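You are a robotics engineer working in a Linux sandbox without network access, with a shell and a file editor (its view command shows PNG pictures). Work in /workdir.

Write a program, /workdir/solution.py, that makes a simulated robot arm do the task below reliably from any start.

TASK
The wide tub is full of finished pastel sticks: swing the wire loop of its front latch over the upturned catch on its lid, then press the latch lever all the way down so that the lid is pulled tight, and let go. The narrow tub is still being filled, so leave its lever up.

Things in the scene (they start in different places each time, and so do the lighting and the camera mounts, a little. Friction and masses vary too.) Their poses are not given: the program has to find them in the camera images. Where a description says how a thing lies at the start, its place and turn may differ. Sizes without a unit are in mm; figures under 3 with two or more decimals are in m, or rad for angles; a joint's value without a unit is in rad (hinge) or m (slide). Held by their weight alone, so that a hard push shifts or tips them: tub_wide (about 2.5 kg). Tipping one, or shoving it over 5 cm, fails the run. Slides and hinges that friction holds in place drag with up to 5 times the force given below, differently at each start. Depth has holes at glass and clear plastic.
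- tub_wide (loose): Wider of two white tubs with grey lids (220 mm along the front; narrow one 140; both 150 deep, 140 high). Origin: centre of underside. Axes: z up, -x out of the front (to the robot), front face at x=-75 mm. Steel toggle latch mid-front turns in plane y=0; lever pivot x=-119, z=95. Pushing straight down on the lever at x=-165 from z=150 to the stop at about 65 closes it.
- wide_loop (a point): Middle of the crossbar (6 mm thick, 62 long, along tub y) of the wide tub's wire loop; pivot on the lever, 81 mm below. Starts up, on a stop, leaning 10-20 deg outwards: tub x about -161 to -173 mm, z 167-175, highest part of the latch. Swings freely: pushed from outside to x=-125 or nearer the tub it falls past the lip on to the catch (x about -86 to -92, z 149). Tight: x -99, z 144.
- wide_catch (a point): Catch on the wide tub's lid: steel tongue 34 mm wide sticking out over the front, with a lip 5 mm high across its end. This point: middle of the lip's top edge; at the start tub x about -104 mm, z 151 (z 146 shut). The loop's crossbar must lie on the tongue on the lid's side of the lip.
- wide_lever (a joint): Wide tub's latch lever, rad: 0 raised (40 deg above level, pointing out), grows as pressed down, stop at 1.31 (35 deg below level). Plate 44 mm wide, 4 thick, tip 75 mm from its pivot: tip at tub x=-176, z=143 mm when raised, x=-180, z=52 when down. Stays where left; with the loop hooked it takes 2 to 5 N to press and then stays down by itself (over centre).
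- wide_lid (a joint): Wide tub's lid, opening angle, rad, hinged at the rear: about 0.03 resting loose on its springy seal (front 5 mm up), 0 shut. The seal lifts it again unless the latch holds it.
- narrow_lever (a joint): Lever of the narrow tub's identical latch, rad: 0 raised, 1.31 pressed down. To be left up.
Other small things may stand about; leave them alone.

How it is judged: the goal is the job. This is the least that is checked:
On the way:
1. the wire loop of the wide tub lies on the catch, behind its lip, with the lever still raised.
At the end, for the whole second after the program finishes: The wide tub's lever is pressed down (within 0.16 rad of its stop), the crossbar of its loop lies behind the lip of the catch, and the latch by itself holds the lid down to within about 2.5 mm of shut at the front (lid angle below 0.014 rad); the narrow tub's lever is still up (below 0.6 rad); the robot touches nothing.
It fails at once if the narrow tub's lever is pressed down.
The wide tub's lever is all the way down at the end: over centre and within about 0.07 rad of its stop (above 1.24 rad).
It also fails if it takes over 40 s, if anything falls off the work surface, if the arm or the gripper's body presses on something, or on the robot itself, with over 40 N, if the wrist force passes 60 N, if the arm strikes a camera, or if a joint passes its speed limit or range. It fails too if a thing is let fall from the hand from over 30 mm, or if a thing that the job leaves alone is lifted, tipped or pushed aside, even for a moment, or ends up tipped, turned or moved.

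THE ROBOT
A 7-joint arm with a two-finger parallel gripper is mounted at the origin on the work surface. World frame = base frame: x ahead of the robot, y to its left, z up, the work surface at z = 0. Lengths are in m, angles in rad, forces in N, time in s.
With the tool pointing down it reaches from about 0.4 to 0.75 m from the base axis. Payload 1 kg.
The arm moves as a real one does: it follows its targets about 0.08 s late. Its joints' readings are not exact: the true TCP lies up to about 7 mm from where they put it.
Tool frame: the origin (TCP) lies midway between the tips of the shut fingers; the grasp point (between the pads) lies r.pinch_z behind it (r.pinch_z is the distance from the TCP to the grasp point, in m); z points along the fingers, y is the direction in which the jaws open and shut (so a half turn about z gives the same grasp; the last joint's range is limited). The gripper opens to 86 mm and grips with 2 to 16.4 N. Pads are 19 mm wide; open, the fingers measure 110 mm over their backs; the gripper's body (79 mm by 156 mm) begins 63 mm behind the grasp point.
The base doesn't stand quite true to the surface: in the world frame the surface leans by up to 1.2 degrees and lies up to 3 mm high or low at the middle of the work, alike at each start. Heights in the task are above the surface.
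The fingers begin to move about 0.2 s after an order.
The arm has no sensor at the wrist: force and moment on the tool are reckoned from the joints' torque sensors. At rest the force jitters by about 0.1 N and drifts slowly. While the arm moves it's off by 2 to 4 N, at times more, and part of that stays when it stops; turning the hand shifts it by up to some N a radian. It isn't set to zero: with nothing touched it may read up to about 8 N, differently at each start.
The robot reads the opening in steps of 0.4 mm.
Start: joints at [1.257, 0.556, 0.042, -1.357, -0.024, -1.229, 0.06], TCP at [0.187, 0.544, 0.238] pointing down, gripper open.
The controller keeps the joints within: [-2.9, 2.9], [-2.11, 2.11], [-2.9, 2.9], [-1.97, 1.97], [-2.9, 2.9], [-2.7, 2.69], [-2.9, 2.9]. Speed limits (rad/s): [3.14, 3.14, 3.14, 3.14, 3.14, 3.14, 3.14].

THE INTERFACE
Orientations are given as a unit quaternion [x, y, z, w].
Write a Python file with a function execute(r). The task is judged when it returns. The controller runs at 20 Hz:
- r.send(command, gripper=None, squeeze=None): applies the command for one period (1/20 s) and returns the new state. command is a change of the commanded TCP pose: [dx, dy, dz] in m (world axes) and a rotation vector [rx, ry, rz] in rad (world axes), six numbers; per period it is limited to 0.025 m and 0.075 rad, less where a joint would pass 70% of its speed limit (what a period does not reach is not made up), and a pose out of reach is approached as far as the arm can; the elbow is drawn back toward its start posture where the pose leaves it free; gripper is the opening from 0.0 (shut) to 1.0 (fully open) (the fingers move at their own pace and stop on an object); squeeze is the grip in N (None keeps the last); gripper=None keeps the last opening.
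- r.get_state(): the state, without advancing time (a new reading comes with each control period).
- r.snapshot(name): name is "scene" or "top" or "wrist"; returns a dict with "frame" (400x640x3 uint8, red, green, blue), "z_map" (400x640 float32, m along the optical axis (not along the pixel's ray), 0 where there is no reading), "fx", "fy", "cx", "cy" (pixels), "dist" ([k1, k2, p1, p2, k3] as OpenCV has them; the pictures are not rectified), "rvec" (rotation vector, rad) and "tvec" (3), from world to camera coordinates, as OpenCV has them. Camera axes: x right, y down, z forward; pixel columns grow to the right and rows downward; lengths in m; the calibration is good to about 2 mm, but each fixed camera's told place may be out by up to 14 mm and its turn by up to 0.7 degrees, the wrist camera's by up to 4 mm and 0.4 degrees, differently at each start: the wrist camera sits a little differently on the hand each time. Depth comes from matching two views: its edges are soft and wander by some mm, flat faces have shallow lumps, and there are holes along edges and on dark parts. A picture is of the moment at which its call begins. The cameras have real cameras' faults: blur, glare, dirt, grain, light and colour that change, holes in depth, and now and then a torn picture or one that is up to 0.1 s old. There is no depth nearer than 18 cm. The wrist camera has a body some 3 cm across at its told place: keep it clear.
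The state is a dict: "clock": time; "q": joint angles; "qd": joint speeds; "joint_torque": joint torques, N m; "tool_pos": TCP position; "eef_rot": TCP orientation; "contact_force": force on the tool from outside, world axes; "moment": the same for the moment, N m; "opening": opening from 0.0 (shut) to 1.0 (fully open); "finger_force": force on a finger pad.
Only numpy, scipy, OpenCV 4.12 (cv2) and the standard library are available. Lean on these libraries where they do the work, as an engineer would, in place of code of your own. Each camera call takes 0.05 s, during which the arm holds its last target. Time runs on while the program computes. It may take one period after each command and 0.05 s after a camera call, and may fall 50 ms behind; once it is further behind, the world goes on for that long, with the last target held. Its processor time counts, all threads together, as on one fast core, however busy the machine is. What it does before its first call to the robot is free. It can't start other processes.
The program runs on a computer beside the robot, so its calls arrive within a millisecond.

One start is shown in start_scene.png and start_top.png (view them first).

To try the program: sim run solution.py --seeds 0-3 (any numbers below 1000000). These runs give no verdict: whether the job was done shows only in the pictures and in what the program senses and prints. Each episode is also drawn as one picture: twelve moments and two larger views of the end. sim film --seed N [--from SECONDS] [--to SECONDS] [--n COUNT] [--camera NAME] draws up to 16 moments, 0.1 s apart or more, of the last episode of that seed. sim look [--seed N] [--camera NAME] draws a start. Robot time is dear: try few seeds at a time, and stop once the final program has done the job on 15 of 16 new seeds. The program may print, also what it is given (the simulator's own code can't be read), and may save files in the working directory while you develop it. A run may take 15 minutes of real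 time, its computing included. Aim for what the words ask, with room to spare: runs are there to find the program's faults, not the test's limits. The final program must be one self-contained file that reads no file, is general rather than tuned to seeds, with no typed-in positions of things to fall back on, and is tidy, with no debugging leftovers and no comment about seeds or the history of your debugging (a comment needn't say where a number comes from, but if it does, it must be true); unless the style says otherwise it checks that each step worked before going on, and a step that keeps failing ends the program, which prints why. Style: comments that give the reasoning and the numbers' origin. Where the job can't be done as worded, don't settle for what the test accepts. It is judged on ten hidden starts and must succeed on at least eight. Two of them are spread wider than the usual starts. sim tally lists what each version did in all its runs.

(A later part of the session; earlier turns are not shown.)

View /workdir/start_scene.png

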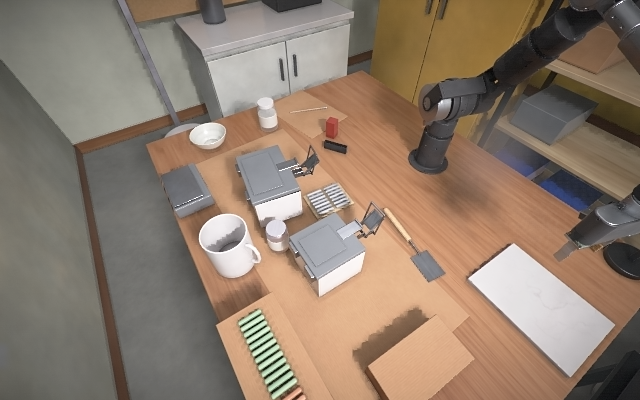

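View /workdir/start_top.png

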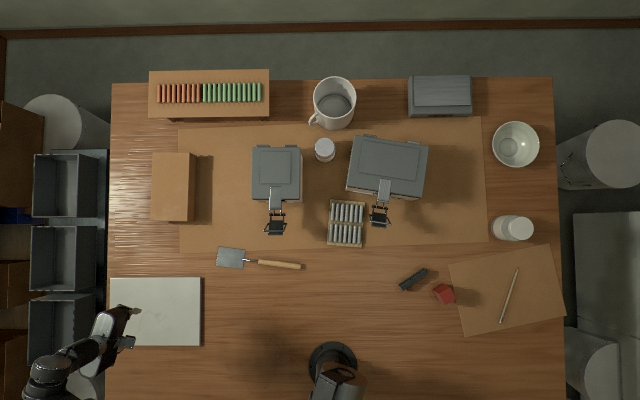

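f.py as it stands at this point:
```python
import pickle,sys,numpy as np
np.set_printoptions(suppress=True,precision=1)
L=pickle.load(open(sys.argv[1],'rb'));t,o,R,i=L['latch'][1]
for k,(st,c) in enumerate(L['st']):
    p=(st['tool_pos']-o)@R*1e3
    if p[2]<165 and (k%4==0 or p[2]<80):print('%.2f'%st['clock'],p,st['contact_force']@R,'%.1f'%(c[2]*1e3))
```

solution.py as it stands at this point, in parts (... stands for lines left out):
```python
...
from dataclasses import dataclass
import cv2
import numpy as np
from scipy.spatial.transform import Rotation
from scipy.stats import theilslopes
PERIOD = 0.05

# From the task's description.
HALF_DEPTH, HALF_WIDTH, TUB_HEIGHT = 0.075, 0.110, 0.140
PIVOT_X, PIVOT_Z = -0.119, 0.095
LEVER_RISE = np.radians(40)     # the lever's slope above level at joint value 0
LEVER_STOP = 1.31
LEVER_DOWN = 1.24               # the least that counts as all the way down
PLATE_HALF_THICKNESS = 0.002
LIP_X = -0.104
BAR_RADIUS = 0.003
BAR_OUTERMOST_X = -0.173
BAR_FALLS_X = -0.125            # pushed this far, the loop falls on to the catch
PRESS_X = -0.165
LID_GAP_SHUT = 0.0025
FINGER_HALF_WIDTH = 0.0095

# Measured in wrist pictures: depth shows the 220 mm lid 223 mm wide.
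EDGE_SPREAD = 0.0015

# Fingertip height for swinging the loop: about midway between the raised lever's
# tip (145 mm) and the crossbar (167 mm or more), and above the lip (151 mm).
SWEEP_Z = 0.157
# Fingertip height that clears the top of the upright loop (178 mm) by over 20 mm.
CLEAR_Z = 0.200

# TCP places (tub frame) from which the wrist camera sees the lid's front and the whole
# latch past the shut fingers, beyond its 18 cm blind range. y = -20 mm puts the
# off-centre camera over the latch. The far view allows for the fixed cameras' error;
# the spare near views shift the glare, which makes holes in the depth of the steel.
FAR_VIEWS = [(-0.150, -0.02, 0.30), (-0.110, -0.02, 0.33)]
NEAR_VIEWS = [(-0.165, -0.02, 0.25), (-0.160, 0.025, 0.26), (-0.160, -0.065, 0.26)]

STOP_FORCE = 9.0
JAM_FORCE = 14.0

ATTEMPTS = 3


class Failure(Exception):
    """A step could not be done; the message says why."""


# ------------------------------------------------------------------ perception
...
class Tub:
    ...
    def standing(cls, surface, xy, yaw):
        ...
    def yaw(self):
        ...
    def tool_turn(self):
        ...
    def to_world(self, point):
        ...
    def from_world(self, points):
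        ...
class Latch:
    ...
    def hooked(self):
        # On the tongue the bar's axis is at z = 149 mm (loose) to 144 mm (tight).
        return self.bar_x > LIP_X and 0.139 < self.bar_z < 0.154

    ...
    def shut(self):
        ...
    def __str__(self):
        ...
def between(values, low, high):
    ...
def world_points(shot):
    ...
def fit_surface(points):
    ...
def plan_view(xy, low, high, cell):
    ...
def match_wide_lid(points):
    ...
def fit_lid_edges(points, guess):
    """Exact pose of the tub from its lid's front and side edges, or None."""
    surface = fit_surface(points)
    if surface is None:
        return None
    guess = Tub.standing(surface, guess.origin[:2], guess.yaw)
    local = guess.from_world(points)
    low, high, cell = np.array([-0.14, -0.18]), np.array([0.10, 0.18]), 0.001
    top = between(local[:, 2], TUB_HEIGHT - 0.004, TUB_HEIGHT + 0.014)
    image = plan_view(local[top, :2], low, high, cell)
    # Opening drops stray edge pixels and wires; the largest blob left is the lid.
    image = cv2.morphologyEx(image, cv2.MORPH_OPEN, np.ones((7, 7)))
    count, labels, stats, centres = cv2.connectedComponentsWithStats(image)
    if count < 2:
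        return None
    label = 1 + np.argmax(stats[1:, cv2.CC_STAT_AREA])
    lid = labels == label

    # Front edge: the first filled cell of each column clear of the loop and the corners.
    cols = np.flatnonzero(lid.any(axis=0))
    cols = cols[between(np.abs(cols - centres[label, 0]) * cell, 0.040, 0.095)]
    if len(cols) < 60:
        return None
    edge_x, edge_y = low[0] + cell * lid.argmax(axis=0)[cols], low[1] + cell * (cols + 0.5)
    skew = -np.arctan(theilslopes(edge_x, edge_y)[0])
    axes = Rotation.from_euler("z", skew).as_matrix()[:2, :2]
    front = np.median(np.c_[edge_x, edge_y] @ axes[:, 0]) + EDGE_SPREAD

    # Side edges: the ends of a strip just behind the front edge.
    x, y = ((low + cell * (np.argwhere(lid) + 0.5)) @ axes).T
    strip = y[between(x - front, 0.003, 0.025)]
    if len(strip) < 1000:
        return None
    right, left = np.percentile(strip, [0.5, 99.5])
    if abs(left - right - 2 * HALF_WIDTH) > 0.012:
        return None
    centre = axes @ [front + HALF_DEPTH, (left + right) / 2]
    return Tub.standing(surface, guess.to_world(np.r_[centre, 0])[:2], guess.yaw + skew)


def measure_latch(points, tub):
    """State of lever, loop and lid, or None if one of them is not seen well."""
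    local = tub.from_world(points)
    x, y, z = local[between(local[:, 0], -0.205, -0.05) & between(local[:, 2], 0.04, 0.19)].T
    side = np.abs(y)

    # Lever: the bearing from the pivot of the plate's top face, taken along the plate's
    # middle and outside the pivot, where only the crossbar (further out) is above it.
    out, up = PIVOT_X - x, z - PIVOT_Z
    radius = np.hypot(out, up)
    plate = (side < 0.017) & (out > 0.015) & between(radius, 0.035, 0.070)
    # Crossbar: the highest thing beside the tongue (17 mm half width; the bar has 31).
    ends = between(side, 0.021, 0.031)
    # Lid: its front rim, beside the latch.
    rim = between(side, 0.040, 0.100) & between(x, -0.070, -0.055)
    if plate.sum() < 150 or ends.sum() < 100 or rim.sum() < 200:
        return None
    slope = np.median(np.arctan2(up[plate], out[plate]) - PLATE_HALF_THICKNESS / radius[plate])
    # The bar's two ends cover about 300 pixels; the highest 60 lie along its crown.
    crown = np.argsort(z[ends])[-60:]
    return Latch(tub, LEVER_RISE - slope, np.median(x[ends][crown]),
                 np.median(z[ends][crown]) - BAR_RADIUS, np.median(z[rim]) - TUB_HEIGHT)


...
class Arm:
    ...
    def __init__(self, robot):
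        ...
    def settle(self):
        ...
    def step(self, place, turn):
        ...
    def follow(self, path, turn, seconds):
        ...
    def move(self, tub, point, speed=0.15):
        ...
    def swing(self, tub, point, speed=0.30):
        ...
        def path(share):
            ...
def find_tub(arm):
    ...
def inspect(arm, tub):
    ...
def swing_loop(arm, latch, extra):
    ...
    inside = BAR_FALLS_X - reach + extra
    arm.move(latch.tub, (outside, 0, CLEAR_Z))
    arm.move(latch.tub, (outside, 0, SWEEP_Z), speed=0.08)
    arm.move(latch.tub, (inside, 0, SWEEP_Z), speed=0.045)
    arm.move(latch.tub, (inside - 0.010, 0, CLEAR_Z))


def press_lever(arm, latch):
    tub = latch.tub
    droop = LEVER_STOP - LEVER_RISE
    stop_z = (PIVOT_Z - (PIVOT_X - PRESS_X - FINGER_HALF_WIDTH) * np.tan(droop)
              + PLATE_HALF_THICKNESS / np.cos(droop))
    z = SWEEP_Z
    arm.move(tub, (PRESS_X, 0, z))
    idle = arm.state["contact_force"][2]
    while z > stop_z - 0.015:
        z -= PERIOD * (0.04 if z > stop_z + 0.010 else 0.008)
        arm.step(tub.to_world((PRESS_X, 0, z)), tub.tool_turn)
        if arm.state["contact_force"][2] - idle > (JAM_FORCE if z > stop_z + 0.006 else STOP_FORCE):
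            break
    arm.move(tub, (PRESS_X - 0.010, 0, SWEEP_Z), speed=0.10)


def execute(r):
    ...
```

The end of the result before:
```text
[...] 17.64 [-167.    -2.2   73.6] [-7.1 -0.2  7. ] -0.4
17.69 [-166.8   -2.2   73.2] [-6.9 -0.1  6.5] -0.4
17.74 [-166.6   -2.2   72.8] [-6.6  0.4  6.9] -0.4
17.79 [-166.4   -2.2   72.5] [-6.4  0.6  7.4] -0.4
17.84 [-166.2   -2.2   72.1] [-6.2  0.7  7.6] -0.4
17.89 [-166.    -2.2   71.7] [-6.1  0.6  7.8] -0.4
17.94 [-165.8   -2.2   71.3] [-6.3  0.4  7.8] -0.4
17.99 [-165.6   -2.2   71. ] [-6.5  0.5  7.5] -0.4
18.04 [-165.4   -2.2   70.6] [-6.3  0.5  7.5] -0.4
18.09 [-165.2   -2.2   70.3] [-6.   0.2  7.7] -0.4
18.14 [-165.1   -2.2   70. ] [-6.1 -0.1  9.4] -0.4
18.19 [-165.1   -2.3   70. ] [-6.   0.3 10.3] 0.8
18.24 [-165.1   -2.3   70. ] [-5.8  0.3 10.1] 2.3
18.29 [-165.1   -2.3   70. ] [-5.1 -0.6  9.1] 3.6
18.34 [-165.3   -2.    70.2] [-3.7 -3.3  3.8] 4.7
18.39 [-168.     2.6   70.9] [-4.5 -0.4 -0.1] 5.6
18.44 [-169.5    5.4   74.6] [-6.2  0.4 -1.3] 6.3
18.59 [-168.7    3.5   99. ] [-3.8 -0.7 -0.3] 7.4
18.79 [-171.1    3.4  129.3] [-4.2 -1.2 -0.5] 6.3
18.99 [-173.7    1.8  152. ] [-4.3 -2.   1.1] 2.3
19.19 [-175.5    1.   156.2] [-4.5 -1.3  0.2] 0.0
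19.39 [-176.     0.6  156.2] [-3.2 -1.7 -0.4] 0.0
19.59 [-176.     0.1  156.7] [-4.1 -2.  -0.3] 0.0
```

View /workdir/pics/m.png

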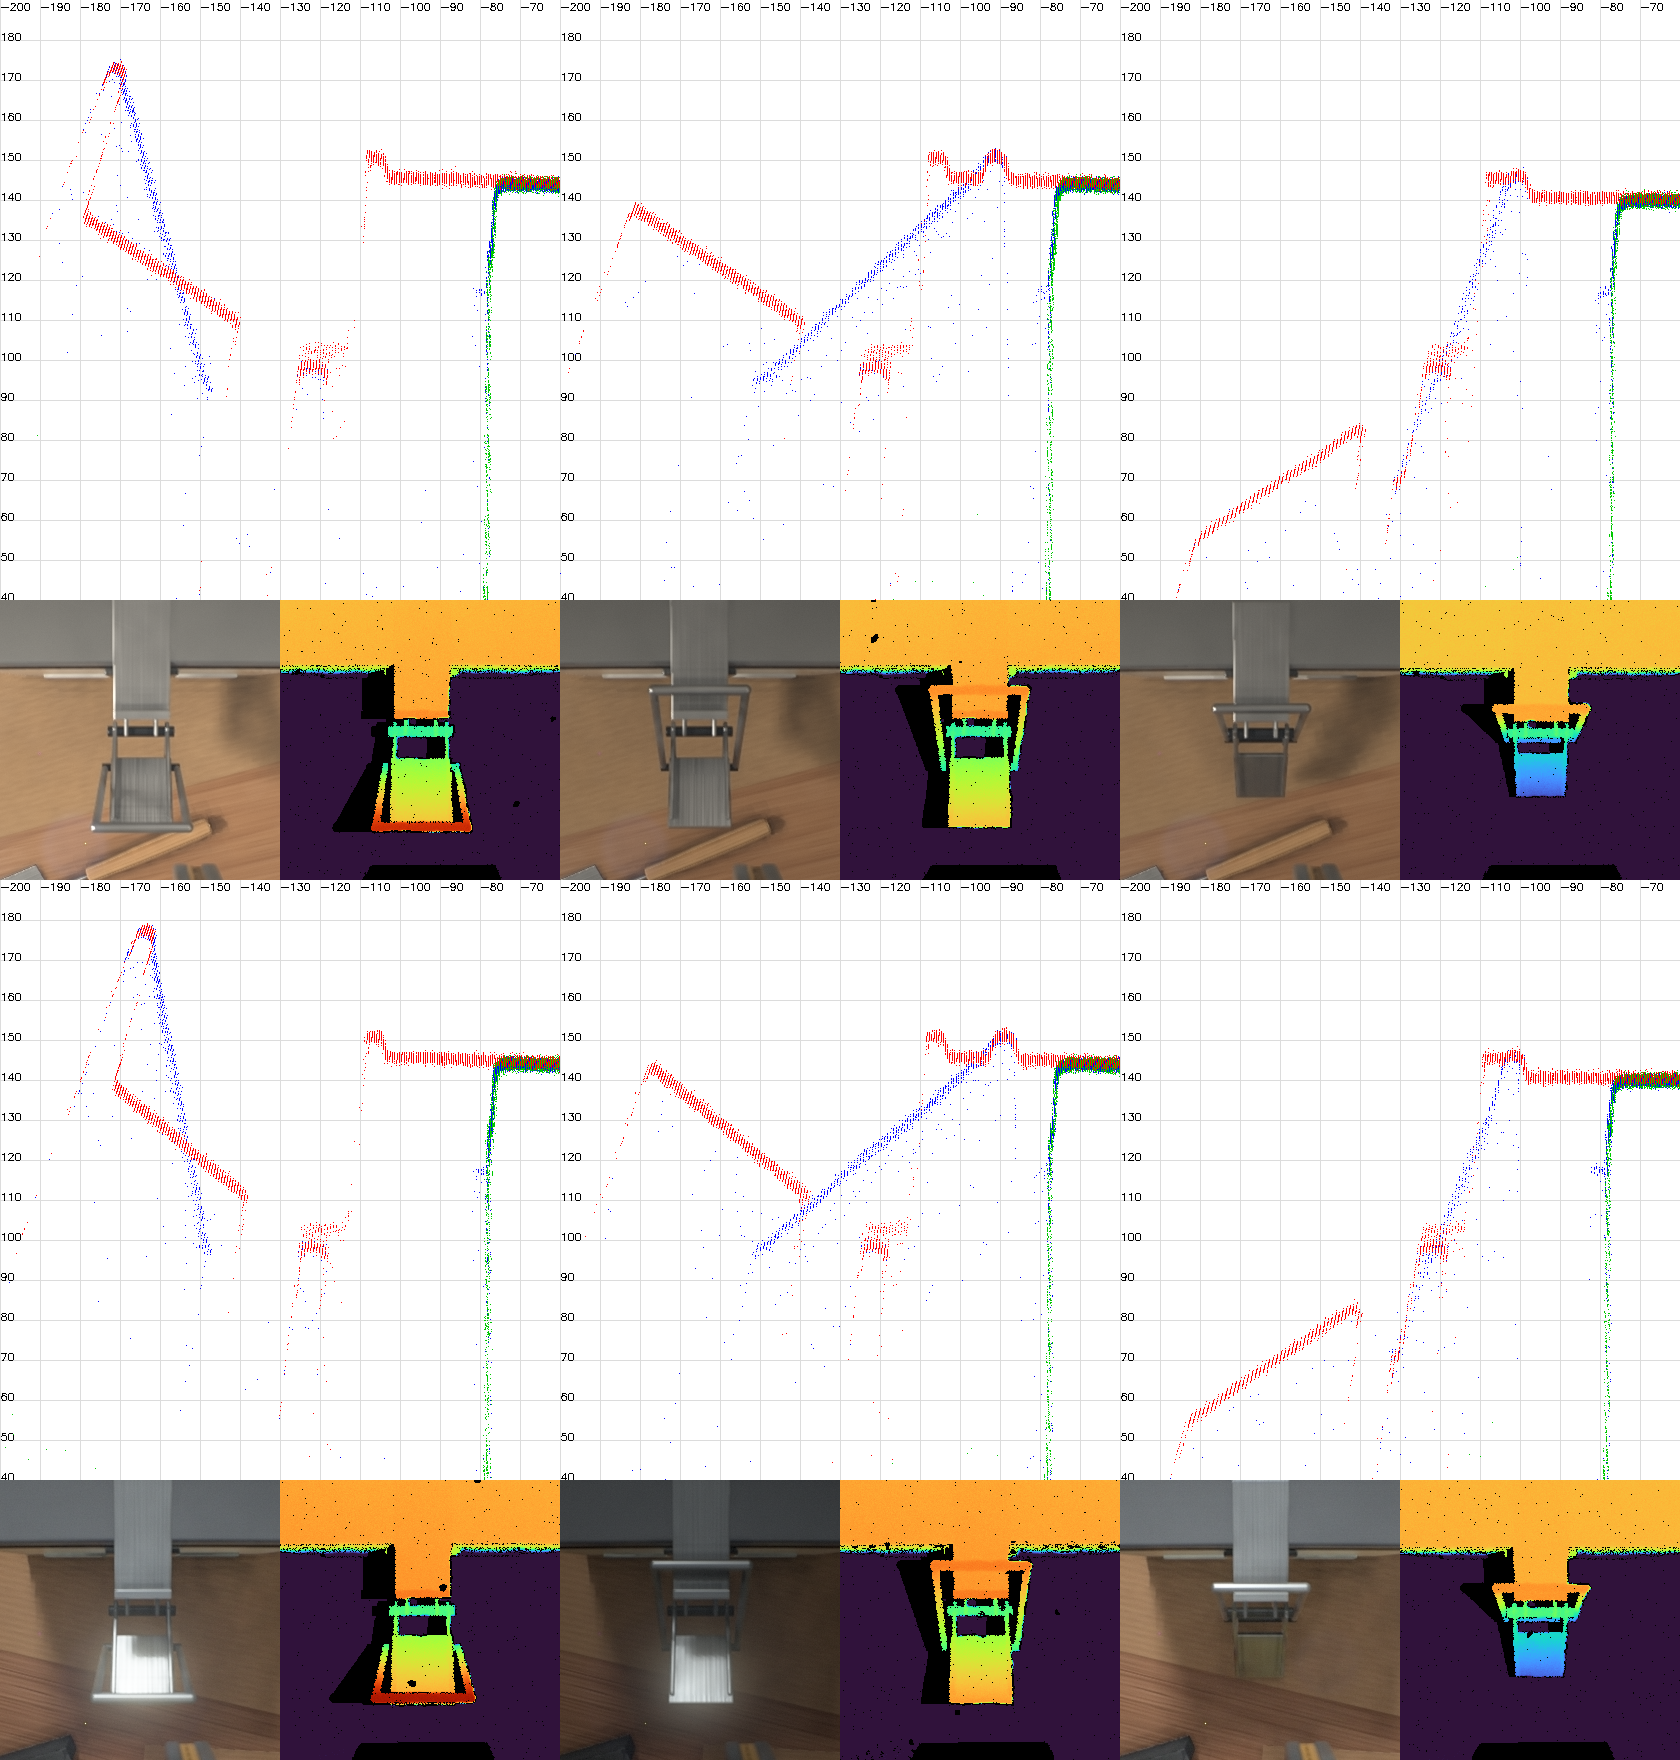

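```bash
cd /workdir; python3 f.py data/r_22690.pkl | tail -60 | awk 'NR%2==0'; python3 - <<'E'
s=open('solution.py').read()
def rep(a,b):
    global s
    assert s.count(a)==1,a
    s=s.replace(a,b)
rep('''# Measured in wrist pictures: depth shows the 220 mm lid 223 mm wide.
EDGE_SPREAD = 0.0015
''','''# The fitted lid edge lies this far behind the front face: found in wrist pictures, by
# comparing the lip and the lever's pivot with their stated places.
EDGE_SETBACK = 0.001
''')
rep("+ EDGE_SPREAD","- EDGE_SETBACK")
rep("PRESS_X = -0.165\n","")
rep('''STOP_FORCE = 9.0
JAM_FORCE = 14.0
''','''# The fingertip's outer edge lands this far along the 75 mm lever.
PRESS_RADIUS = 0.066
# The lever takes up to 5 N, so a stall under more than that is its stop. The tub tips
# at about 25 N * 75 mm / 85 mm = 22 N; the limit leaves room for a lighter tub and for
# the 4 N by which the force reading may be off.
STOP_FORCE = 7.0
FORCE_LIMIT = 13.0
''')
rep('''    # Lever: the bearing from the pivot of the plate's top face, taken along the plate's
    # middle and outside the pivot, where only the crossbar (further out) is above it.
''','''    # Lever: the middle of its plate, which lies nearer the pivot than the crossbar does.
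''')
rep('''    radius = np.hypot(out, up)
    plate = (side < 0.017) & (out > 0.015) & between(radius, 0.035, 0.070)
''','''    plate = (side < 0.017) & (out > 0.015) & between(np.hypot(out, up), 0.030, 0.068)
''')
rep('''    slope = np.median(np.arctan2(up[plate], out[plate]) - PLATE_HALF_THICKNESS / radius[plate])
''','''    stride = 1 + plate.sum() // 600
    slope = np.arctan(theilslopes(up[plate][::stride], out[plate][::stride])[0])
''')
s=s[:s.index('def press_lever')]+'''def fingertip_on_lever(lever):
    """TCP place (tub frame) at which the flat fingertip rests on the lever's plate.

    The pads grip the steel, so a straight push would load the latch sideways. On this
    arc nothing has to slide: the tip bears on its outer edge while the plate slopes
    up, and rolls on to its inner edge as the plate passes level.
    """
    slope = LEVER_RISE - lever
    if slope > 0:
        radius, to_middle = PRESS_RADIUS, FINGER_HALF_WIDTH
    else:
        radius, to_middle = PRESS_RADIUS - 2 * FINGER_HALF_WIDTH, -FINGER_HALF_WIDTH
    cos, sin = np.cos(slope), np.sin(slope)
    return np.array([PIVOT_X - radius * cos + PLATE_HALF_THICKNESS * sin + to_middle, 0,
                     PIVOT_Z + radius * sin + PLATE_HALF_THICKNESS * cos])


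def press_lever(arm, latch, stop_force):
    """Lead the lever down until the arm stalls on its stop, then lift off."""
    tub, lever = latch.tub, latch.lever
    arm.move(tub, (fingertip_on_lever(lever)[0], 0, SWEEP_Z))
    idle = arm.state["contact_force"][2]
    arm.move(tub, fingertip_on_lever(lever) + [0, 0, 0.010], speed=0.08)
    for gap in (0.008, 0.006, 0.004, 0.002, 0):
        arm.step(tub.to_world(fingertip_on_lever(lever) + [0, 0, gap]), tub.tool_turn)

    # The true fingertip may be 7 mm off, or 0.2 rad of lever: so creep from 0.25 rad
    # before the stop (0.45 mm a period), and allow 0.35 rad beyond it.
    creep_heights = []
    while lever < LEVER_STOP + 0.35:
        creeping = lever > LEVER_STOP - 0.25
        lever += 0.012 if creeping else 0.035
        arm.step(tub.to_world(fingertip_on_lever(lever)), tub.tool_turn)
        force = arm.state["contact_force"][2] - idle
        if creeping:
            creep_heights.append(arm.state["tool_pos"][2])
        # Stalled: under a third of the last three periods' travel was made.
        stalled = len(creep_heights) > 3 and creep_heights[-4] - creep_heights[-1] < 0.0004
        if force > FORCE_LIMIT or (stalled and force > stop_force):
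            break
    arm.move(tub, (fingertip_on_lever(lever)[0] - 0.005, 0, CLEAR_Z), speed=0.12)


def close_latch(arm):
    """Do whichever step the latch still needs, and look again, until it is shut."""
    latch = inspect(arm, find_tub(arm))
    print(f"Found: {latch}")
    swings = presses = 0
    while not latch.shut:
        if arm.state["clock"] > LAST_START:
            raise Failure(f"no time is left for another try ({latch})")
        if latch.hooked:
            if presses == ATTEMPTS:
                raise Failure(f"the lever does not stay down with the lid tight ({latch})")
            press_lever(arm, latch, STOP_FORCE + 2.5 * presses)
            presses += 1
        else:
            if swings == ATTEMPTS:
                raise Failure(f"the loop does not fall on to the catch ({latch})")
            if latch.lever > LEVER_RAISED:
                raise Failure(f"the lever is too low for the loop to be hooked ({latch})")
            # 10 mm extra covers the position error; each further try goes 4 mm more.
            swing_loop(arm, latch, 0.010 + 0.004 * swings)
            swings += 1
        latch = inspect(arm, latch.tub)
        print(f"Now: {latch}")


def execute(r):
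    try:
        close_latch(Arm(r))
        print("Done: the wide tub is latched and the hand is clear.")
    except Failure as failure:
        print(f"Stopped: {failure}")
'''
rep("ATTEMPTS = 3\n","""# The loop's pivot sinks with the lever; past about this the loop cannot clear the lip.
LEVER_RAISED = 0.6

ATTEMPTS = 3
LAST_START = 32.0               # s; a step and its check take up to 8 of the 40 s
""")
rep('''    arm.move(tub, (fingertip_on_lever(lever)[0], 0, SWEEP_Z))
    idle = arm.state["contact_force"][2]
    arm.move(tub, fingertip_on_lever(lever) + [0, 0, 0.010], speed=0.08)
    for gap in (0.008, 0.006, 0.004, 0.002, 0):
''','''    # Zero the force while still 14 mm clear of the plate, then close in at 40 mm/s.
    arm.move(tub, fingertip_on_lever(lever) + [0, 0, 0.014])
    idle = arm.state["contact_force"][2]
    for gap in np.linspace(0.012, 0, 7):
''')
open('solution.py','w').write(s)
E
rm data/r_*; cat solution.py dbg_tail.py > dbg.py; sim run dbg.py --seeds 4-6 | grep -v 'Now\|Found'; python3 f.py data/r_219888.pkl
```

```text
8.54 [-144.2   -0.5  157.2] [-1.8 -2.2 -1.5] -0.0
8.94 [-128.1   -0.6  157.4] [-0.5 -1.4 -1.6] -0.0
9.34 [-131.1   -3.2  160.5] [-0.9 -1.1 -3.4] 10.3
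12.59 [-163.5   -2.   156.4] [-1.5 -2.5 -1.2] 0.0
12.99 [-165.3   -0.5  155.7] [-2.  -2.3 -1.1] 0.0
13.39 [-164.1    0.5  156.3] [-1.8 -2.7 -0.5] -2.0
13.79 [-164.8    0.8  141.3] [-0.4 -1.5 -1.6] -2.0
14.19 [-165.3    0.9  124.4] [-1.5 -1.6  1.2] -2.0
14.59 [-165.6    0.9  108.1] [-3.1 -0.2  2.1] -2.0
14.99 [-165.2    0.8   92.2] [-5.4  0.1  2.8] -2.0
15.39 [-162.6    0.6   81. ] [-2.   1.2  2. ] -0.4
15.59 [-162.9   -0.7   79.5] [-2.1  0.6  2.9] -0.4
15.69 [-163.3   -1.2   78.5] [-1.5 -0.2  2.5] -0.4
15.79 [-163.6   -1.5   77.6] [-2.1 -0.6  2.2] -0.4
15.89 [-163.8   -1.6   76.6] [-1.9 -0.2  2.3] -0.4
15.99 [-164.3   -1.5   75.8] [-2.  -1.   2.9] -0.4
16.09 [-164.7   -1.3   74.9] [-2.2 -1.3  2.8] -0.4
16.19 [-164.9   -1.1   74.1] [-1.5 -1.3  2.6] -0.4
16.29 [-165.    -0.8   73.3] [-1.2 -2.2  1.8] -0.4
16.39 [-165.    -0.5   72.5] [-1.4 -2.4  1.4] -0.4
16.49 [-164.9   -0.3   71.7] [-0.9 -1.9  1.4] -0.4
16.59 [-164.8   -0.1   71. ] [-1.4 -1.5  1.9] -0.4
16.69 [-164.7   -0.1   70.7] [-2.4 -2.3  5.6] -0.4
16.79 [-164.6   -0.    70.5] [-3.4 -2.6  9.1] -0.4
16.89 [-164.6   -0.1   70.5] [-3.9 -2.8  9.7] 2.3
16.99 [-165.5   -0.3   71. ] [ 0.4 -0.7 -1.8] 4.6
17.09 [-171.9   -2.9   77.8] [-2.5 -1.5 -2.2] 6.3
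17.39 [-174.1   -1.5  122.3] [-1.2 -1.8 -1.8] 6.8
17.79 [-175.5   -0.4  156.9] [-2.1 -1.6 -0.8] 0.0
18.19 [-175.5   -0.5  157.9] [-1.4 -0.8 -0.7] 4.4
seed 4: ran (20.11 s, 0.16 s of it while the program computed)
  peaks (forces smoothed over 0.04 s; joint_speed as a share of its limit): {'wrist_N': 11.32, 'joint_speed': 0.17}
  printed:
      t=4.6 [564.3 246.   -5.2] -9.02 lever 0.01 rad, crossbar x -161 z 174 mm, lid gap 3.6 mm
      t=11.4 [565.3 245.8  -5.2] -9.03 lever 0.01 rad, crossbar x -87 z 148 mm, lid gap 3.4 mm
      t=18.8 [565.  246.7  -5.2] -8.74 lever 1.30 rad, crossbar x -99 z 143 mm, lid gap -0.6 mm
    Done: the wide tub is latched and the hand is clear.
    data/r_321268.pkl
seed 5: ran (20.19 s, 0.14 s of it while the program computed)
  peaks (forces smoothed over 0.04 s; joint_speed as a share of its limit): {'wrist_N': 16.52, 'joint_speed': 0.19}
  printed:
      t=4.4 [580.8 298.6  -3.4] 6.77 lever 0.11 rad, crossbar x -169 z 169 mm, lid gap 3.3 mm
      t=11.2 [580.8 298.1  -3.4] 6.76 lever 0.11 rad, crossbar x -89 z 148 mm, lid gap 3.2 mm
      t=18.8 [580.8 298.6  -3.4] 6.76 lever 1.31 rad, crossbar x -99 z 143 mm, lid gap -0.8 mm
    Done: the wide tub is latched and the hand is clear.
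    data/r_219888.pkl
seed 6: ran (21.69 s, 0.14 s of it while the program computed)
  peaks (forces smoothed over 0.04 s; joint_speed as a share of its limit): {'wrist_N': 16.73, 'joint_speed': 0.21}
  printed:
      t=6.4 [ 553.6 -224.     1.9] -3.42 lever 0.12 rad, crossbar x -169 z 169 mm, lid gap 4.1 mm
      t=12.7 [ 553.5 -224.5    1.8] -3.41 lever 0.12 rad, crossbar x -89 z 149 mm, lid gap 4.0 mm
      t=20.3 [ 553.6 -224.     1.8] -3.41 lever 1.31 rad, crossbar x -99 z 144 mm, lid gap 0.0 mm
    Done: the wide tub is latched and the hand is clear.
    data/r_19580.pkl
seed 4 drawn, picture: /workdir/pics/film_12_4.png
seed 5 drawn, picture: /workdir/pics/film_12_5.png
seed 6 drawn, picture: /workdir/pics/film_12_6.png
3 run
6.34 [-197.6   -0.7  158.4] [ 3.3 -2.   0.7] -1.0
6.54 [-197.1   -0.3  156.9] [ 4.1 -2.1  1.2] 0.0
6.74 [-197.4   -0.1  156.6] [ 3.7 -3.4  0.8] 0.0
6.94 [-197.3    0.2  156.6] [ 3.6 -3.1  0.7] 0.0
7.14 [-197.7    0.1  156.2] [ 3.5 -3.4  0.4] -0.0
7.34 [-195.8   -1.1  156.9] [ 2.  -3.5 -0. ] -0.0
7.54 [-185.1   -0.2  158.6] [ 2.5 -1.9  0.5] -0.0
7.74 [-173.1   -0.1  157.8] [ 2.  -2.6  0.6] -0.0
7.94 [-160.    -0.1  157.6] [ 2.4 -2.4  0.7] -0.0
8.14 [-147.3   -0.   157.6] [ 2.4 -1.5  1. ] -0.0
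8.34 [-136.6    0.   157.7] [ 2.9 -2.4  1.3] -0.0
8.54 [-129.4    0.   157.8] [ 3.6 -1.8  0.9] -0.0
8.74 [-127.4    0.1  157.9] [ 3.4 -2.4  0.9] 0.0
8.94 [-128.5   -0.3  157.9] [ 3.7 -2.4  0.4] 7.9
11.99 [-162.6   -5.8  148.2] [ 4.3 -2.3  1.1] -1.5
12.19 [-162.8   -1.8  145.8] [ 4.1 -2.5  0.5] 0.0
12.39 [-163.9   -0.4  145.4] [ 3.  -3.  -0.1] 0.0
12.59 [-164.     0.1  145.4] [ 2.7 -2.9  0.3] 0.0
12.79 [-163.8    0.2  145.6] [ 2.4 -2.5  1.1] 0.0
12.99 [-162.8    1.2  146.2] [ 3.1 -2.4  1.3] -2.0
13.19 [-162.2    1.7  142.6] [ 3.2 -2.7  0.8] -2.0
13.39 [-164.3    1.   132.5] [ 3.2 -4.4  4.6] -2.0
13.59 [-169.2    1.1  124.1] [ 3.7 -4.5  5.2] -2.1
13.79 [-172.7    1.1  115.2] [ 3.9 -4.7  4.3] -2.2
13.99 [-174.8    1.1  106.2] [ 2.9 -5.5  7.6] -2.3
14.19 [-175.5    1.1   97.5] [ 2.1 -4.8  7.1] -1.6
14.39 [-175.3    1.1   91.3] [ 1.7 -5.1  6.7] -1.6
14.59 [-174.2    1.3   84.9] [ 1.4 -5.   6.5] -1.6
14.79 [-172.8    1.3   80. ] [ 1.9 -7.1  7.6] -0.5
14.84 [-172.6    1.4   79.6] [ 2.1 -6.8  8.2] -0.5
14.89 [-172.4    1.4   79.1] [ 2.4 -6.6  8.4] -0.5
14.94 [-172.2    1.4   78.5] [ 2.  -6.8  8.3] -0.5
14.99 [-172.1    1.4   78. ] [ 1.9 -6.9  8.7] -0.5
15.04 [-171.9    1.5   77.5] [ 2.3 -6.7  8.8] -0.5
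15.09 [-171.6    1.4   76.9] [ 2.3 -6.3  8.2] -0.5
15.14 [-171.4    1.5   76.4] [ 2.3 -6.5  7.9] -0.5
15.19 [-171.1    1.5   75.8] [ 2.1 -5.8  8.2] -0.5
15.24 [-170.9    1.5   75.3] [ 2.1 -5.5  8.4] -0.5
15.29 [-170.7    1.5   74.8] [ 2.5 -5.4  8.2] -0.5
15.34 [-170.4    1.5   74.2] [ 3.6 -5.2  7.6] -0.5
15.39 [-170.2    1.5   73.7] [ 3.5 -5.1  7.2] -0.5
15.44 [-170.2    1.6   73.1] [ 3.6 -4.5  7.2] -0.5
15.49 [-170.2    1.8   72.4] [ 3.2 -4.4  7.5] -0.5
15.54 [-170.1    1.9   71.9] [ 3.4 -4.5  7.5] -0.5
15.59 [-169.8    1.9   71.4] [ 3.7 -4.4  7.1] -0.5
15.64 [-169.5    1.9   70.9] [ 3.5 -4.3  7.3] -0.5
15.69 [-169.2    1.9   70.5] [ 3.5 -4.5  7.5] -0.5
15.74 [-169.     1.9   70. ] [ 2.9 -4.3  8.6] -0.5
15.79 [-168.9    1.9   69.9] [ 2.1 -4.  10.5] -0.5
15.84 [-168.9    1.9   69.8] [ 1.2 -4.  13. ] -0.5
15.89 [-168.8    1.9   69.8] [-0.1 -3.9 14.9] -0.5
15.94 [-168.8    1.9   69.7] [-1.  -4.1 16.8] 0.7
15.99 [-168.8    1.9   69.7] [-1.2 -4.1 16. ] 2.1
16.04 [-168.8    1.9   69.8] [-0.2 -4.1 14.2] 3.4
16.09 [-168.9    1.9   70.1] [ 2.2 -3.4  7.7] 4.5
16.14 [-170.8    1.8   71. ] [ 2.4 -2.9 -0.3] 5.5
16.19 [-173.6    1.4   74.5] [ 2.5 -2.8 -1.3] 6.3
16.39 [-171.     2.8  106.2] [ 3.3 -2.9  0.1] 8.4
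16.59 [-171.7    2.1  140.7] [ 3.8 -1.1  0.7] 8.4
```

```bash
cd /workdir; python3 - <<'E'
s=open('solution.py').read()
def rep(a,b):
    global s
    assert s.count(a)==1,a
    s=s.replace(a,b)
rep("LEVER_DOWN = 1.24               # the least that counts as all the way down\n","")
rep("""# The loop's pivot sinks with the lever; past about this the loop cannot clear the lip.
LEVER_RAISED = 0.6
""","""# The loop's pivot sinks with the lever; past about 0.3 rad the 81 mm loop is too short
# to clear the lip.
LEVER_RAISED = 0.35
# The task asks for 1.24 rad; 0.03 more allows for the error of measuring it.
LEVER_DOWN = 1.27
""")
rep("0.139 < self.bar_z < 0.154","0.139 < self.bar_z < 0.1525")
rep("to 144 mm (tight).\n","to 144 mm (tight);\n        # perched on the lip it would be at 154 mm.\n")
rep("""so creep from 0.25 rad
    # before the stop (0.45 mm a period), and allow 0.35 rad beyond it.""","""so creep from 0.25 rad
    # before the stop, and allow 0.35 rad beyond it. Against the stop the force was seen
    # to rise by 4 to 5 N/mm, so creeping 0.25 mm a period adds only about 1 N a period.""")
rep("0.012 if creeping","0.006 if creeping")
rep("creep_heights[-1] < 0.0004","creep_heights[-1] < 0.00025")
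rep("""            break
    arm.move(tub, (fingertip""","""            break
    # Unload at once: the arm lags, and would press on through a soft start.
    arm.step(arm.place + [0, 0, 0.002], tub.tool_turn)
    arm.move(tub, (fingertip""")
open('solution.py','w').write(s)
E
rm data/r_*; cat solution.py dbg_tail.py > dbg.py; sim run dbg.py --seeds 10-13 | grep -v 'Now\|Found'; for f in data/r_*; do python3 f.py $f | tail -22 | head -16; echo; done
```

```text
seed 10: ran (21.94 s, 0.14 s of it while the program computed)
  peaks (forces smoothed over 0.04 s; joint_speed as a share of its limit): {'wrist_N': 12.29, 'joint_speed': 0.18}
  printed:
      t=4.5 [582.6 204.5  -3.2] -12.01 lever 0.15 rad, crossbar x -171 z 168 mm, lid gap 3.3 mm
      t=11.4 [582.5 204.1  -3.1] -12.02 lever 0.15 rad, crossbar x -90 z 148 mm, lid gap 3.2 mm
      t=20.6 [582.7 205.   -3.1] -12.03 lever 1.29 rad, crossbar x -98 z 143 mm, lid gap -0.8 mm
    Done: the wide tub is latched and the hand is clear.
    data/r_23301.pkl
seed 11: ran (22.74 s, 0.14 s of it while the program computed)
  peaks (forces smoothed over 0.04 s; joint_speed as a share of its limit): {'wrist_N': 11.16, 'joint_speed': 0.2}
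  printed:
      t=6.2 [ 609.4 -161.    -0.7] -9.52 lever 0.14 rad, crossbar x -170 z 168 mm, lid gap 3.1 mm
      t=12.4 [ 609.5 -160.5   -0.7] -9.53 lever 0.13 rad, crossbar x -90 z 148 mm, lid gap 2.9 mm
      t=21.4 [ 609.5 -160.    -0.8] -9.54 lever 1.29 rad, crossbar x -99 z 143 mm, lid gap -1.0 mm
    Done: the wide tub is latched and the hand is clear.
    data/r_345985.pkl
seed 12: ran (21.69 s, 0.14 s of it while the program computed)
  peaks (forces smoothed over 0.04 s; joint_speed as a share of its limit): {'wrist_N': 9.05, 'joint_speed': 0.17}
  printed:
      t=4.5 [551.4 135.4   0.8] -9.01 lever 0.02 rad, crossbar x -161 z 174 mm, lid gap 3.6 mm
      t=11.1 [551.4 135.4   0.8] -9.02 lever 0.02 rad, crossbar x -86 z 148 mm, lid gap 3.5 mm
      t=20.3 [551.4 135.4   0.7] -9.02 lever 1.29 rad, crossbar x -98 z 143 mm, lid gap -0.5 mm
    Done: the wide tub is latched and the hand is clear.
    data/r_180482.pkl
seed 13: ran (22.34 s, 0.14 s of it while the program computed)
  peaks (forces smoothed over 0.04 s; joint_speed as a share of its limit): {'wrist_N': 10.1, 'joint_speed': 0.2}
  printed:
      t=6.3 [ 563.4 -193.6    1.9] -8.29 lever 0.15 rad, crossbar x -172 z 168 mm, lid gap 3.7 mm
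      t=12.5 [ 563.3 -194.1    1.9] -8.3 lever 0.15 rad, crossbar x -90 z 148 mm, lid gap 3.6 mm
      t=21.0 [ 563.4 -193.6    1.9] -8.3 lever 1.31 rad, crossbar x -99 z 144 mm, lid gap -0.3 mm
    Done: the wide tub is latched and the hand is clear.
    data/r_380408.pkl
seed 10 drawn, picture: /workdir/pics/film_16_10.png
seed 11 drawn, picture: /workdir/pics/film_16_11.png
seed 12 drawn, picture: /workdir/pics/film_16_12.png
seed 13 drawn, picture: /workdir/pics/film_16_13.png
4 run
16.89 [-168.1   -0.2   69.2] [0.  3.1 2.8] -0.2
16.94 [-167.9   -0.3   69. ] [0.1 3.  2.6] -0.2
16.99 [-167.7   -0.2   68.8] [-0.3  3.   2.2] -0.2
17.04 [-167.6   -0.2   68.6] [-0.3  2.8  2.1] -0.2
17.09 [-167.4   -0.2   68.3] [-0.2  2.8  1.6] -0.2
17.14 [-167.2   -0.1   68.1] [-0.7  2.5  1.5] -0.2
17.19 [-166.9   -0.    67.9] [-0.1  2.7  0.9] -0.2
17.24 [-166.6    0.1   67.7] [-0.8  3.1  0.8] -0.2
17.29 [-166.5    0.1   67.5] [-1.   2.4  1.6] -0.2
17.34 [-166.5    0.1   67.5] [-1.9  2.7  2.6] -0.2
17.39 [-166.4    0.1   67.4] [-2.3  2.7  4.3] -0.2
17.44 [-166.4    0.1   67.3] [-2.9  2.8  5.6] -0.2
17.49 [-166.4    0.1   67.3] [-3.5  2.5  7.2] -0.2
17.54 [-166.4    0.1   67.2] [-3.7  2.7  7.8] 2.0
17.59 [-166.4    0.1   67.3] [-3.6  2.4  6.8] 0.7
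17.64 [-166.4    0.1   67.3] [-2.9  2.3  5.5] 2.1

16.99 [-170.4   -0.4   68. ] [-0.8  6.5  5. ] -0.2
17.04 [-170.1   -0.4   67.8] [-1.5  6.8  4.6] -0.2
17.09 [-169.8   -0.6   67.6] [-1.8  6.6  4.5] -0.2
17.14 [-169.4   -0.8   67.4] [-1.9  6.1  4.2] -0.2
17.19 [-169.    -1.    67.2] [-2.1  5.8  4.3] -0.2
17.24 [-168.9   -1.    67.2] [-3.2  5.8  5.4] -0.2
17.29 [-168.8   -1.    67.1] [-3.9  5.4  5.9] -0.2
17.34 [-168.8   -1.    67. ] [-4.7  5.4  7. ] -0.2
17.39 [-168.8   -0.9   67. ] [-5.1  5.1  8. ] -0.2
17.44 [-168.8   -1.    66.9] [-5.4  5.   9.1] -0.2
17.49 [-168.7   -1.    66.9] [-5.8  4.9  9.7] -0.2
17.54 [-168.7   -1.    66.8] [-6.7  5.2 10.9] -0.2
17.59 [-168.7   -0.9   66.8] [-7.   4.8 11.7] 2.0
17.64 [-168.7   -0.9   66.8] [-6.9  4.8 10.7] 0.7
17.69 [-168.7   -0.9   66.9] [-6.3  5.   9.5] 2.1
17.74 [-168.8   -1.    67. ] [-4.9  5.4  6.3] 3.3

17.99 [-168.7    0.    66.9] [-4.3  2.2  1.1] -0.2
18.04 [-168.5    0.1   66.6] [-4.3  2.3  0.6] -0.2
18.09 [-168.3    0.1   66.4] [-4.7  2.4  0.4] -0.2
18.14 [-168.1    0.    66.2] [-5.   2.4  0.3] -0.2
18.19 [-167.9    0.1   66. ] [-5.2  2.1 -0.3] -0.2
18.24 [-167.7    0.1   65.7] [-5.   1.7 -0.2] -0.2
18.29 [-167.7    0.    65.6] [-6.   2.   1.1] -0.2
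18.34 [-167.6    0.1   65.6] [-6.4  2.   1.7] -0.2
18.39 [-167.6    0.    65.5] [-7.1  2.5  2.9] -0.2
18.44 [-167.6    0.    65.4] [-8.1  2.5  4.1] -0.2
18.49 [-167.5    0.    65.4] [-8.6  2.9  5.4] -0.2
18.54 [-167.5    0.    65.3] [-8.8  2.7  6.7] -0.2
18.59 [-167.5    0.    65.3] [-9.1  3.1  7.1] 2.0
18.64 [-167.5   -0.    65.3] [-9.5  2.9  6. ] 0.7
18.69 [-167.5    0.1   65.4] [-8.7  2.6  4.7] 2.1
18.74 [-167.5    0.1   65.5] [-7.4  2.8  1.7] 3.4

17.79 [-171.1   -1.2   67.8] [3.1 6.9 7.3] -0.2
17.84 [-171.    -1.2   67.6] [2.1 6.8 7.2] -0.2
17.89 [-170.9   -1.2   67.3] [2.2 7.5 7.6] -0.2
17.94 [-170.7   -1.2   67.1] [2.4 7.2 7.7] -0.2
17.99 [-170.6   -1.2   66.9] [1.9 7.1 7.6] -0.2
18.04 [-170.5   -1.2   66.6] [1.8 7.  7.7] -0.2
18.09 [-170.3   -1.2   66.4] [1.6 7.2 7.8] -0.2
18.14 [-170.1   -1.2   66.2] [2.  6.9 7.8] -0.2
18.19 [-170.    -1.2   65.9] [2.  6.8 7.8] -0.2
18.24 [-169.9   -1.2   65.8] [1.4 6.7 9.5] -0.2
18.29 [-169.9   -1.2   65.7] [ 0.9  7.2 10.1] -0.2
18.34 [-169.9   -1.2   65.7] [ 0.6  7.6 11.6] -0.2
18.39 [-169.9   -1.2   65.7] [ 0.1  7.5 12.1] 2.0
18.44 [-169.8   -1.2   65.7] [-0.   7.6 10.8] 0.7
18.49 [-169.9   -1.2   65.8] [0.8 6.7 9.6] 2.1
18.54 [-169.9   -1.1   66. ] [1.8 5.7 5.7] 3.3
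```

View /workdir/pics/film_16_10.png

```bash
cd /workdir; sim film --seed 11 --from 7 --to 20 --n 16 --camera wrist; cat solution.py | sed -n 1,70p
```

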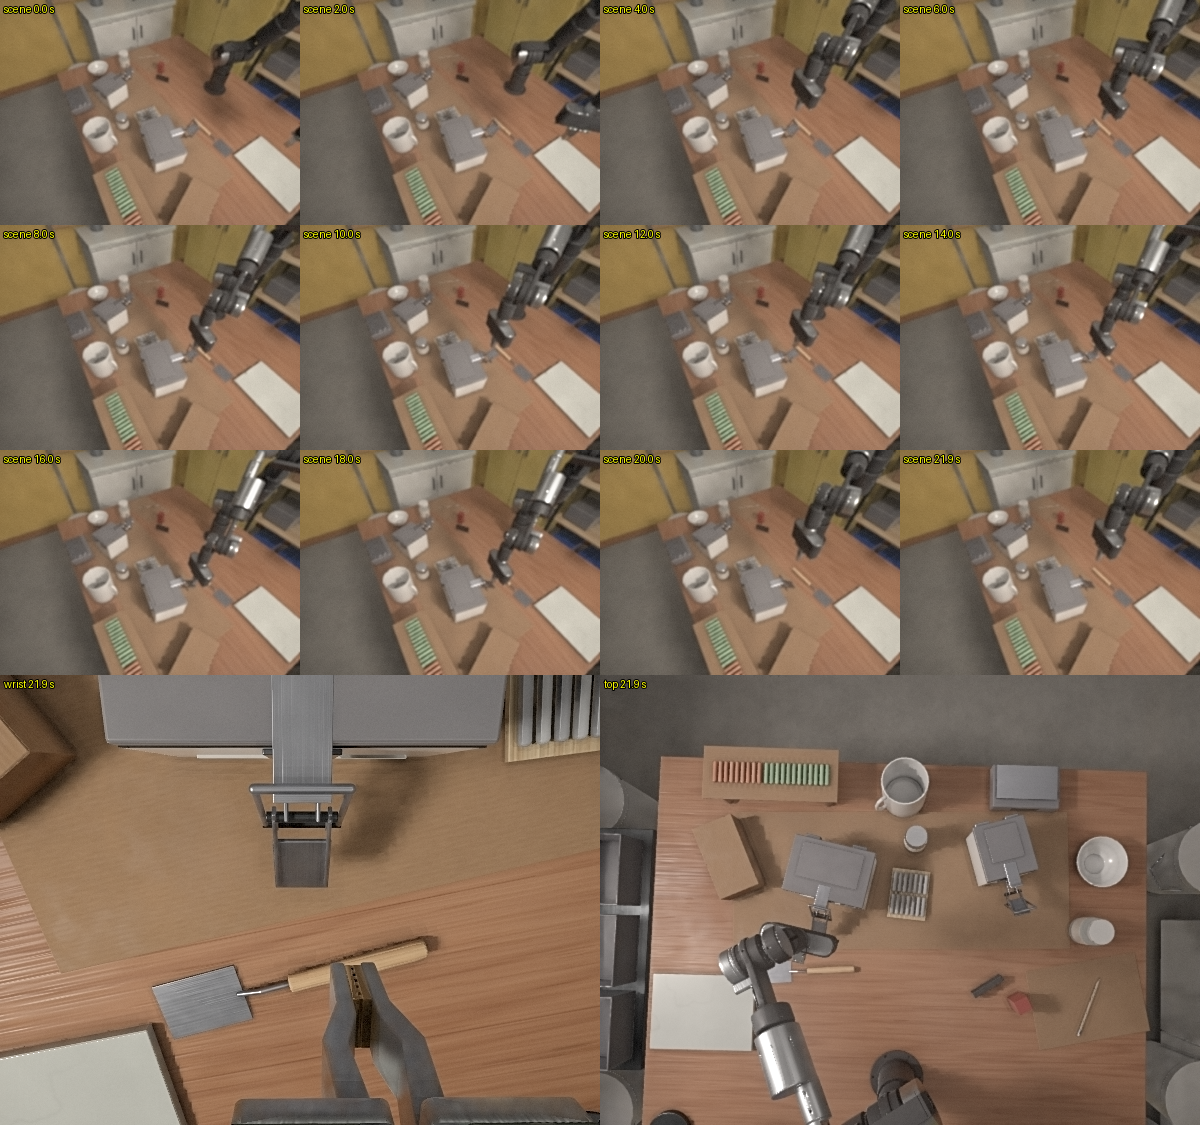

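```text
picture: /workdir/pics/part_0_11.png
"""Latch the wide tub: swing its wire loop on to the catch, then press its lever down.

The shut fingers serve as one pusher; nothing is grasped. A fixed camera finds the
wide tub roughly. The wrist camera then measures it from close by, which cancels most
of the arm's own position error, and checks the latch after every step.

Lengths are in m, angles in rad, forces in N. The tub frame is the task's: origin under
the tub's middle, z up, -x out of the front, the latch turning in the plane y = 0.
"""
from dataclasses import dataclass

import cv2
import numpy as np
from scipy.spatial.transform import Rotation
from scipy.stats import theilslopes

PERIOD = 0.05

# From the task's description.
HALF_DEPTH, HALF_WIDTH, TUB_HEIGHT = 0.075, 0.110, 0.140
PIVOT_X, PIVOT_Z = -0.119, 0.095
LEVER_RISE = np.radians(40)     # the lever's slope above level at joint value 0
LEVER_STOP = 1.31
PLATE_HALF_THICKNESS = 0.002
LIP_X = -0.104
BAR_RADIUS = 0.003
BAR_OUTERMOST_X = -0.173
BAR_FALLS_X = -0.125            # pushed this far, the loop falls on to the catch
LID_GAP_SHUT = 0.0025
FINGER_HALF_WIDTH = 0.0095

# The fitted lid edge lies this far behind the front face: found in wrist pictures, by
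# comparing the lip and the lever's pivot with their stated places.
EDGE_SETBACK = 0.001

# Fingertip height for swinging the loop: about midway between the raised lever's
# tip (145 mm) and the crossbar (167 mm or more), and above the lip (151 mm).
SWEEP_Z = 0.157
# Fingertip height that clears the top of the upright loop (178 mm) by over 20 mm.
CLEAR_Z = 0.200

# TCP places (tub frame) from which the wrist camera sees the lid's front and the whole
# latch past the shut fingers, beyond its 18 cm blind range. y = -20 mm puts the
# off-centre camera over the latch. The far view allows for the fixed cameras' error;
# the spare near views shift the glare, which makes holes in the depth of the steel.
FAR_VIEWS = [(-0.150, -0.02, 0.30), (-0.110, -0.02, 0.33)]
NEAR_VIEWS = [(-0.165, -0.02, 0.25), (-0.160, 0.025, 0.26), (-0.160, -0.065, 0.26)]

# The fingertip's outer edge lands this far along the 75 mm lever.
PRESS_RADIUS = 0.066
# The lever takes up to 5 N, so a stall under more than that is its stop. The tub tips
# at about 25 N * 75 mm / 85 mm = 22 N; the limit leaves room for a lighter tub and for
# the 4 N by which the force reading may be off.
STOP_FORCE = 7.0
FORCE_LIMIT = 13.0

# The loop's pivot sinks with the lever; past about 0.3 rad the 81 mm loop is too short
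# to clear the lip.
LEVER_RAISED = 0.35
# The task asks for 1.24 rad; 0.03 more allows for the error of measuring it.
LEVER_DOWN = 1.27

ATTEMPTS = 3
LAST_START = 32.0               # s; a step and its check take up to 8 of the 40 s


class Failure(Exception):
    """A step could not be done; the message says why."""
```

View /workdir/pics/part_0_11.png

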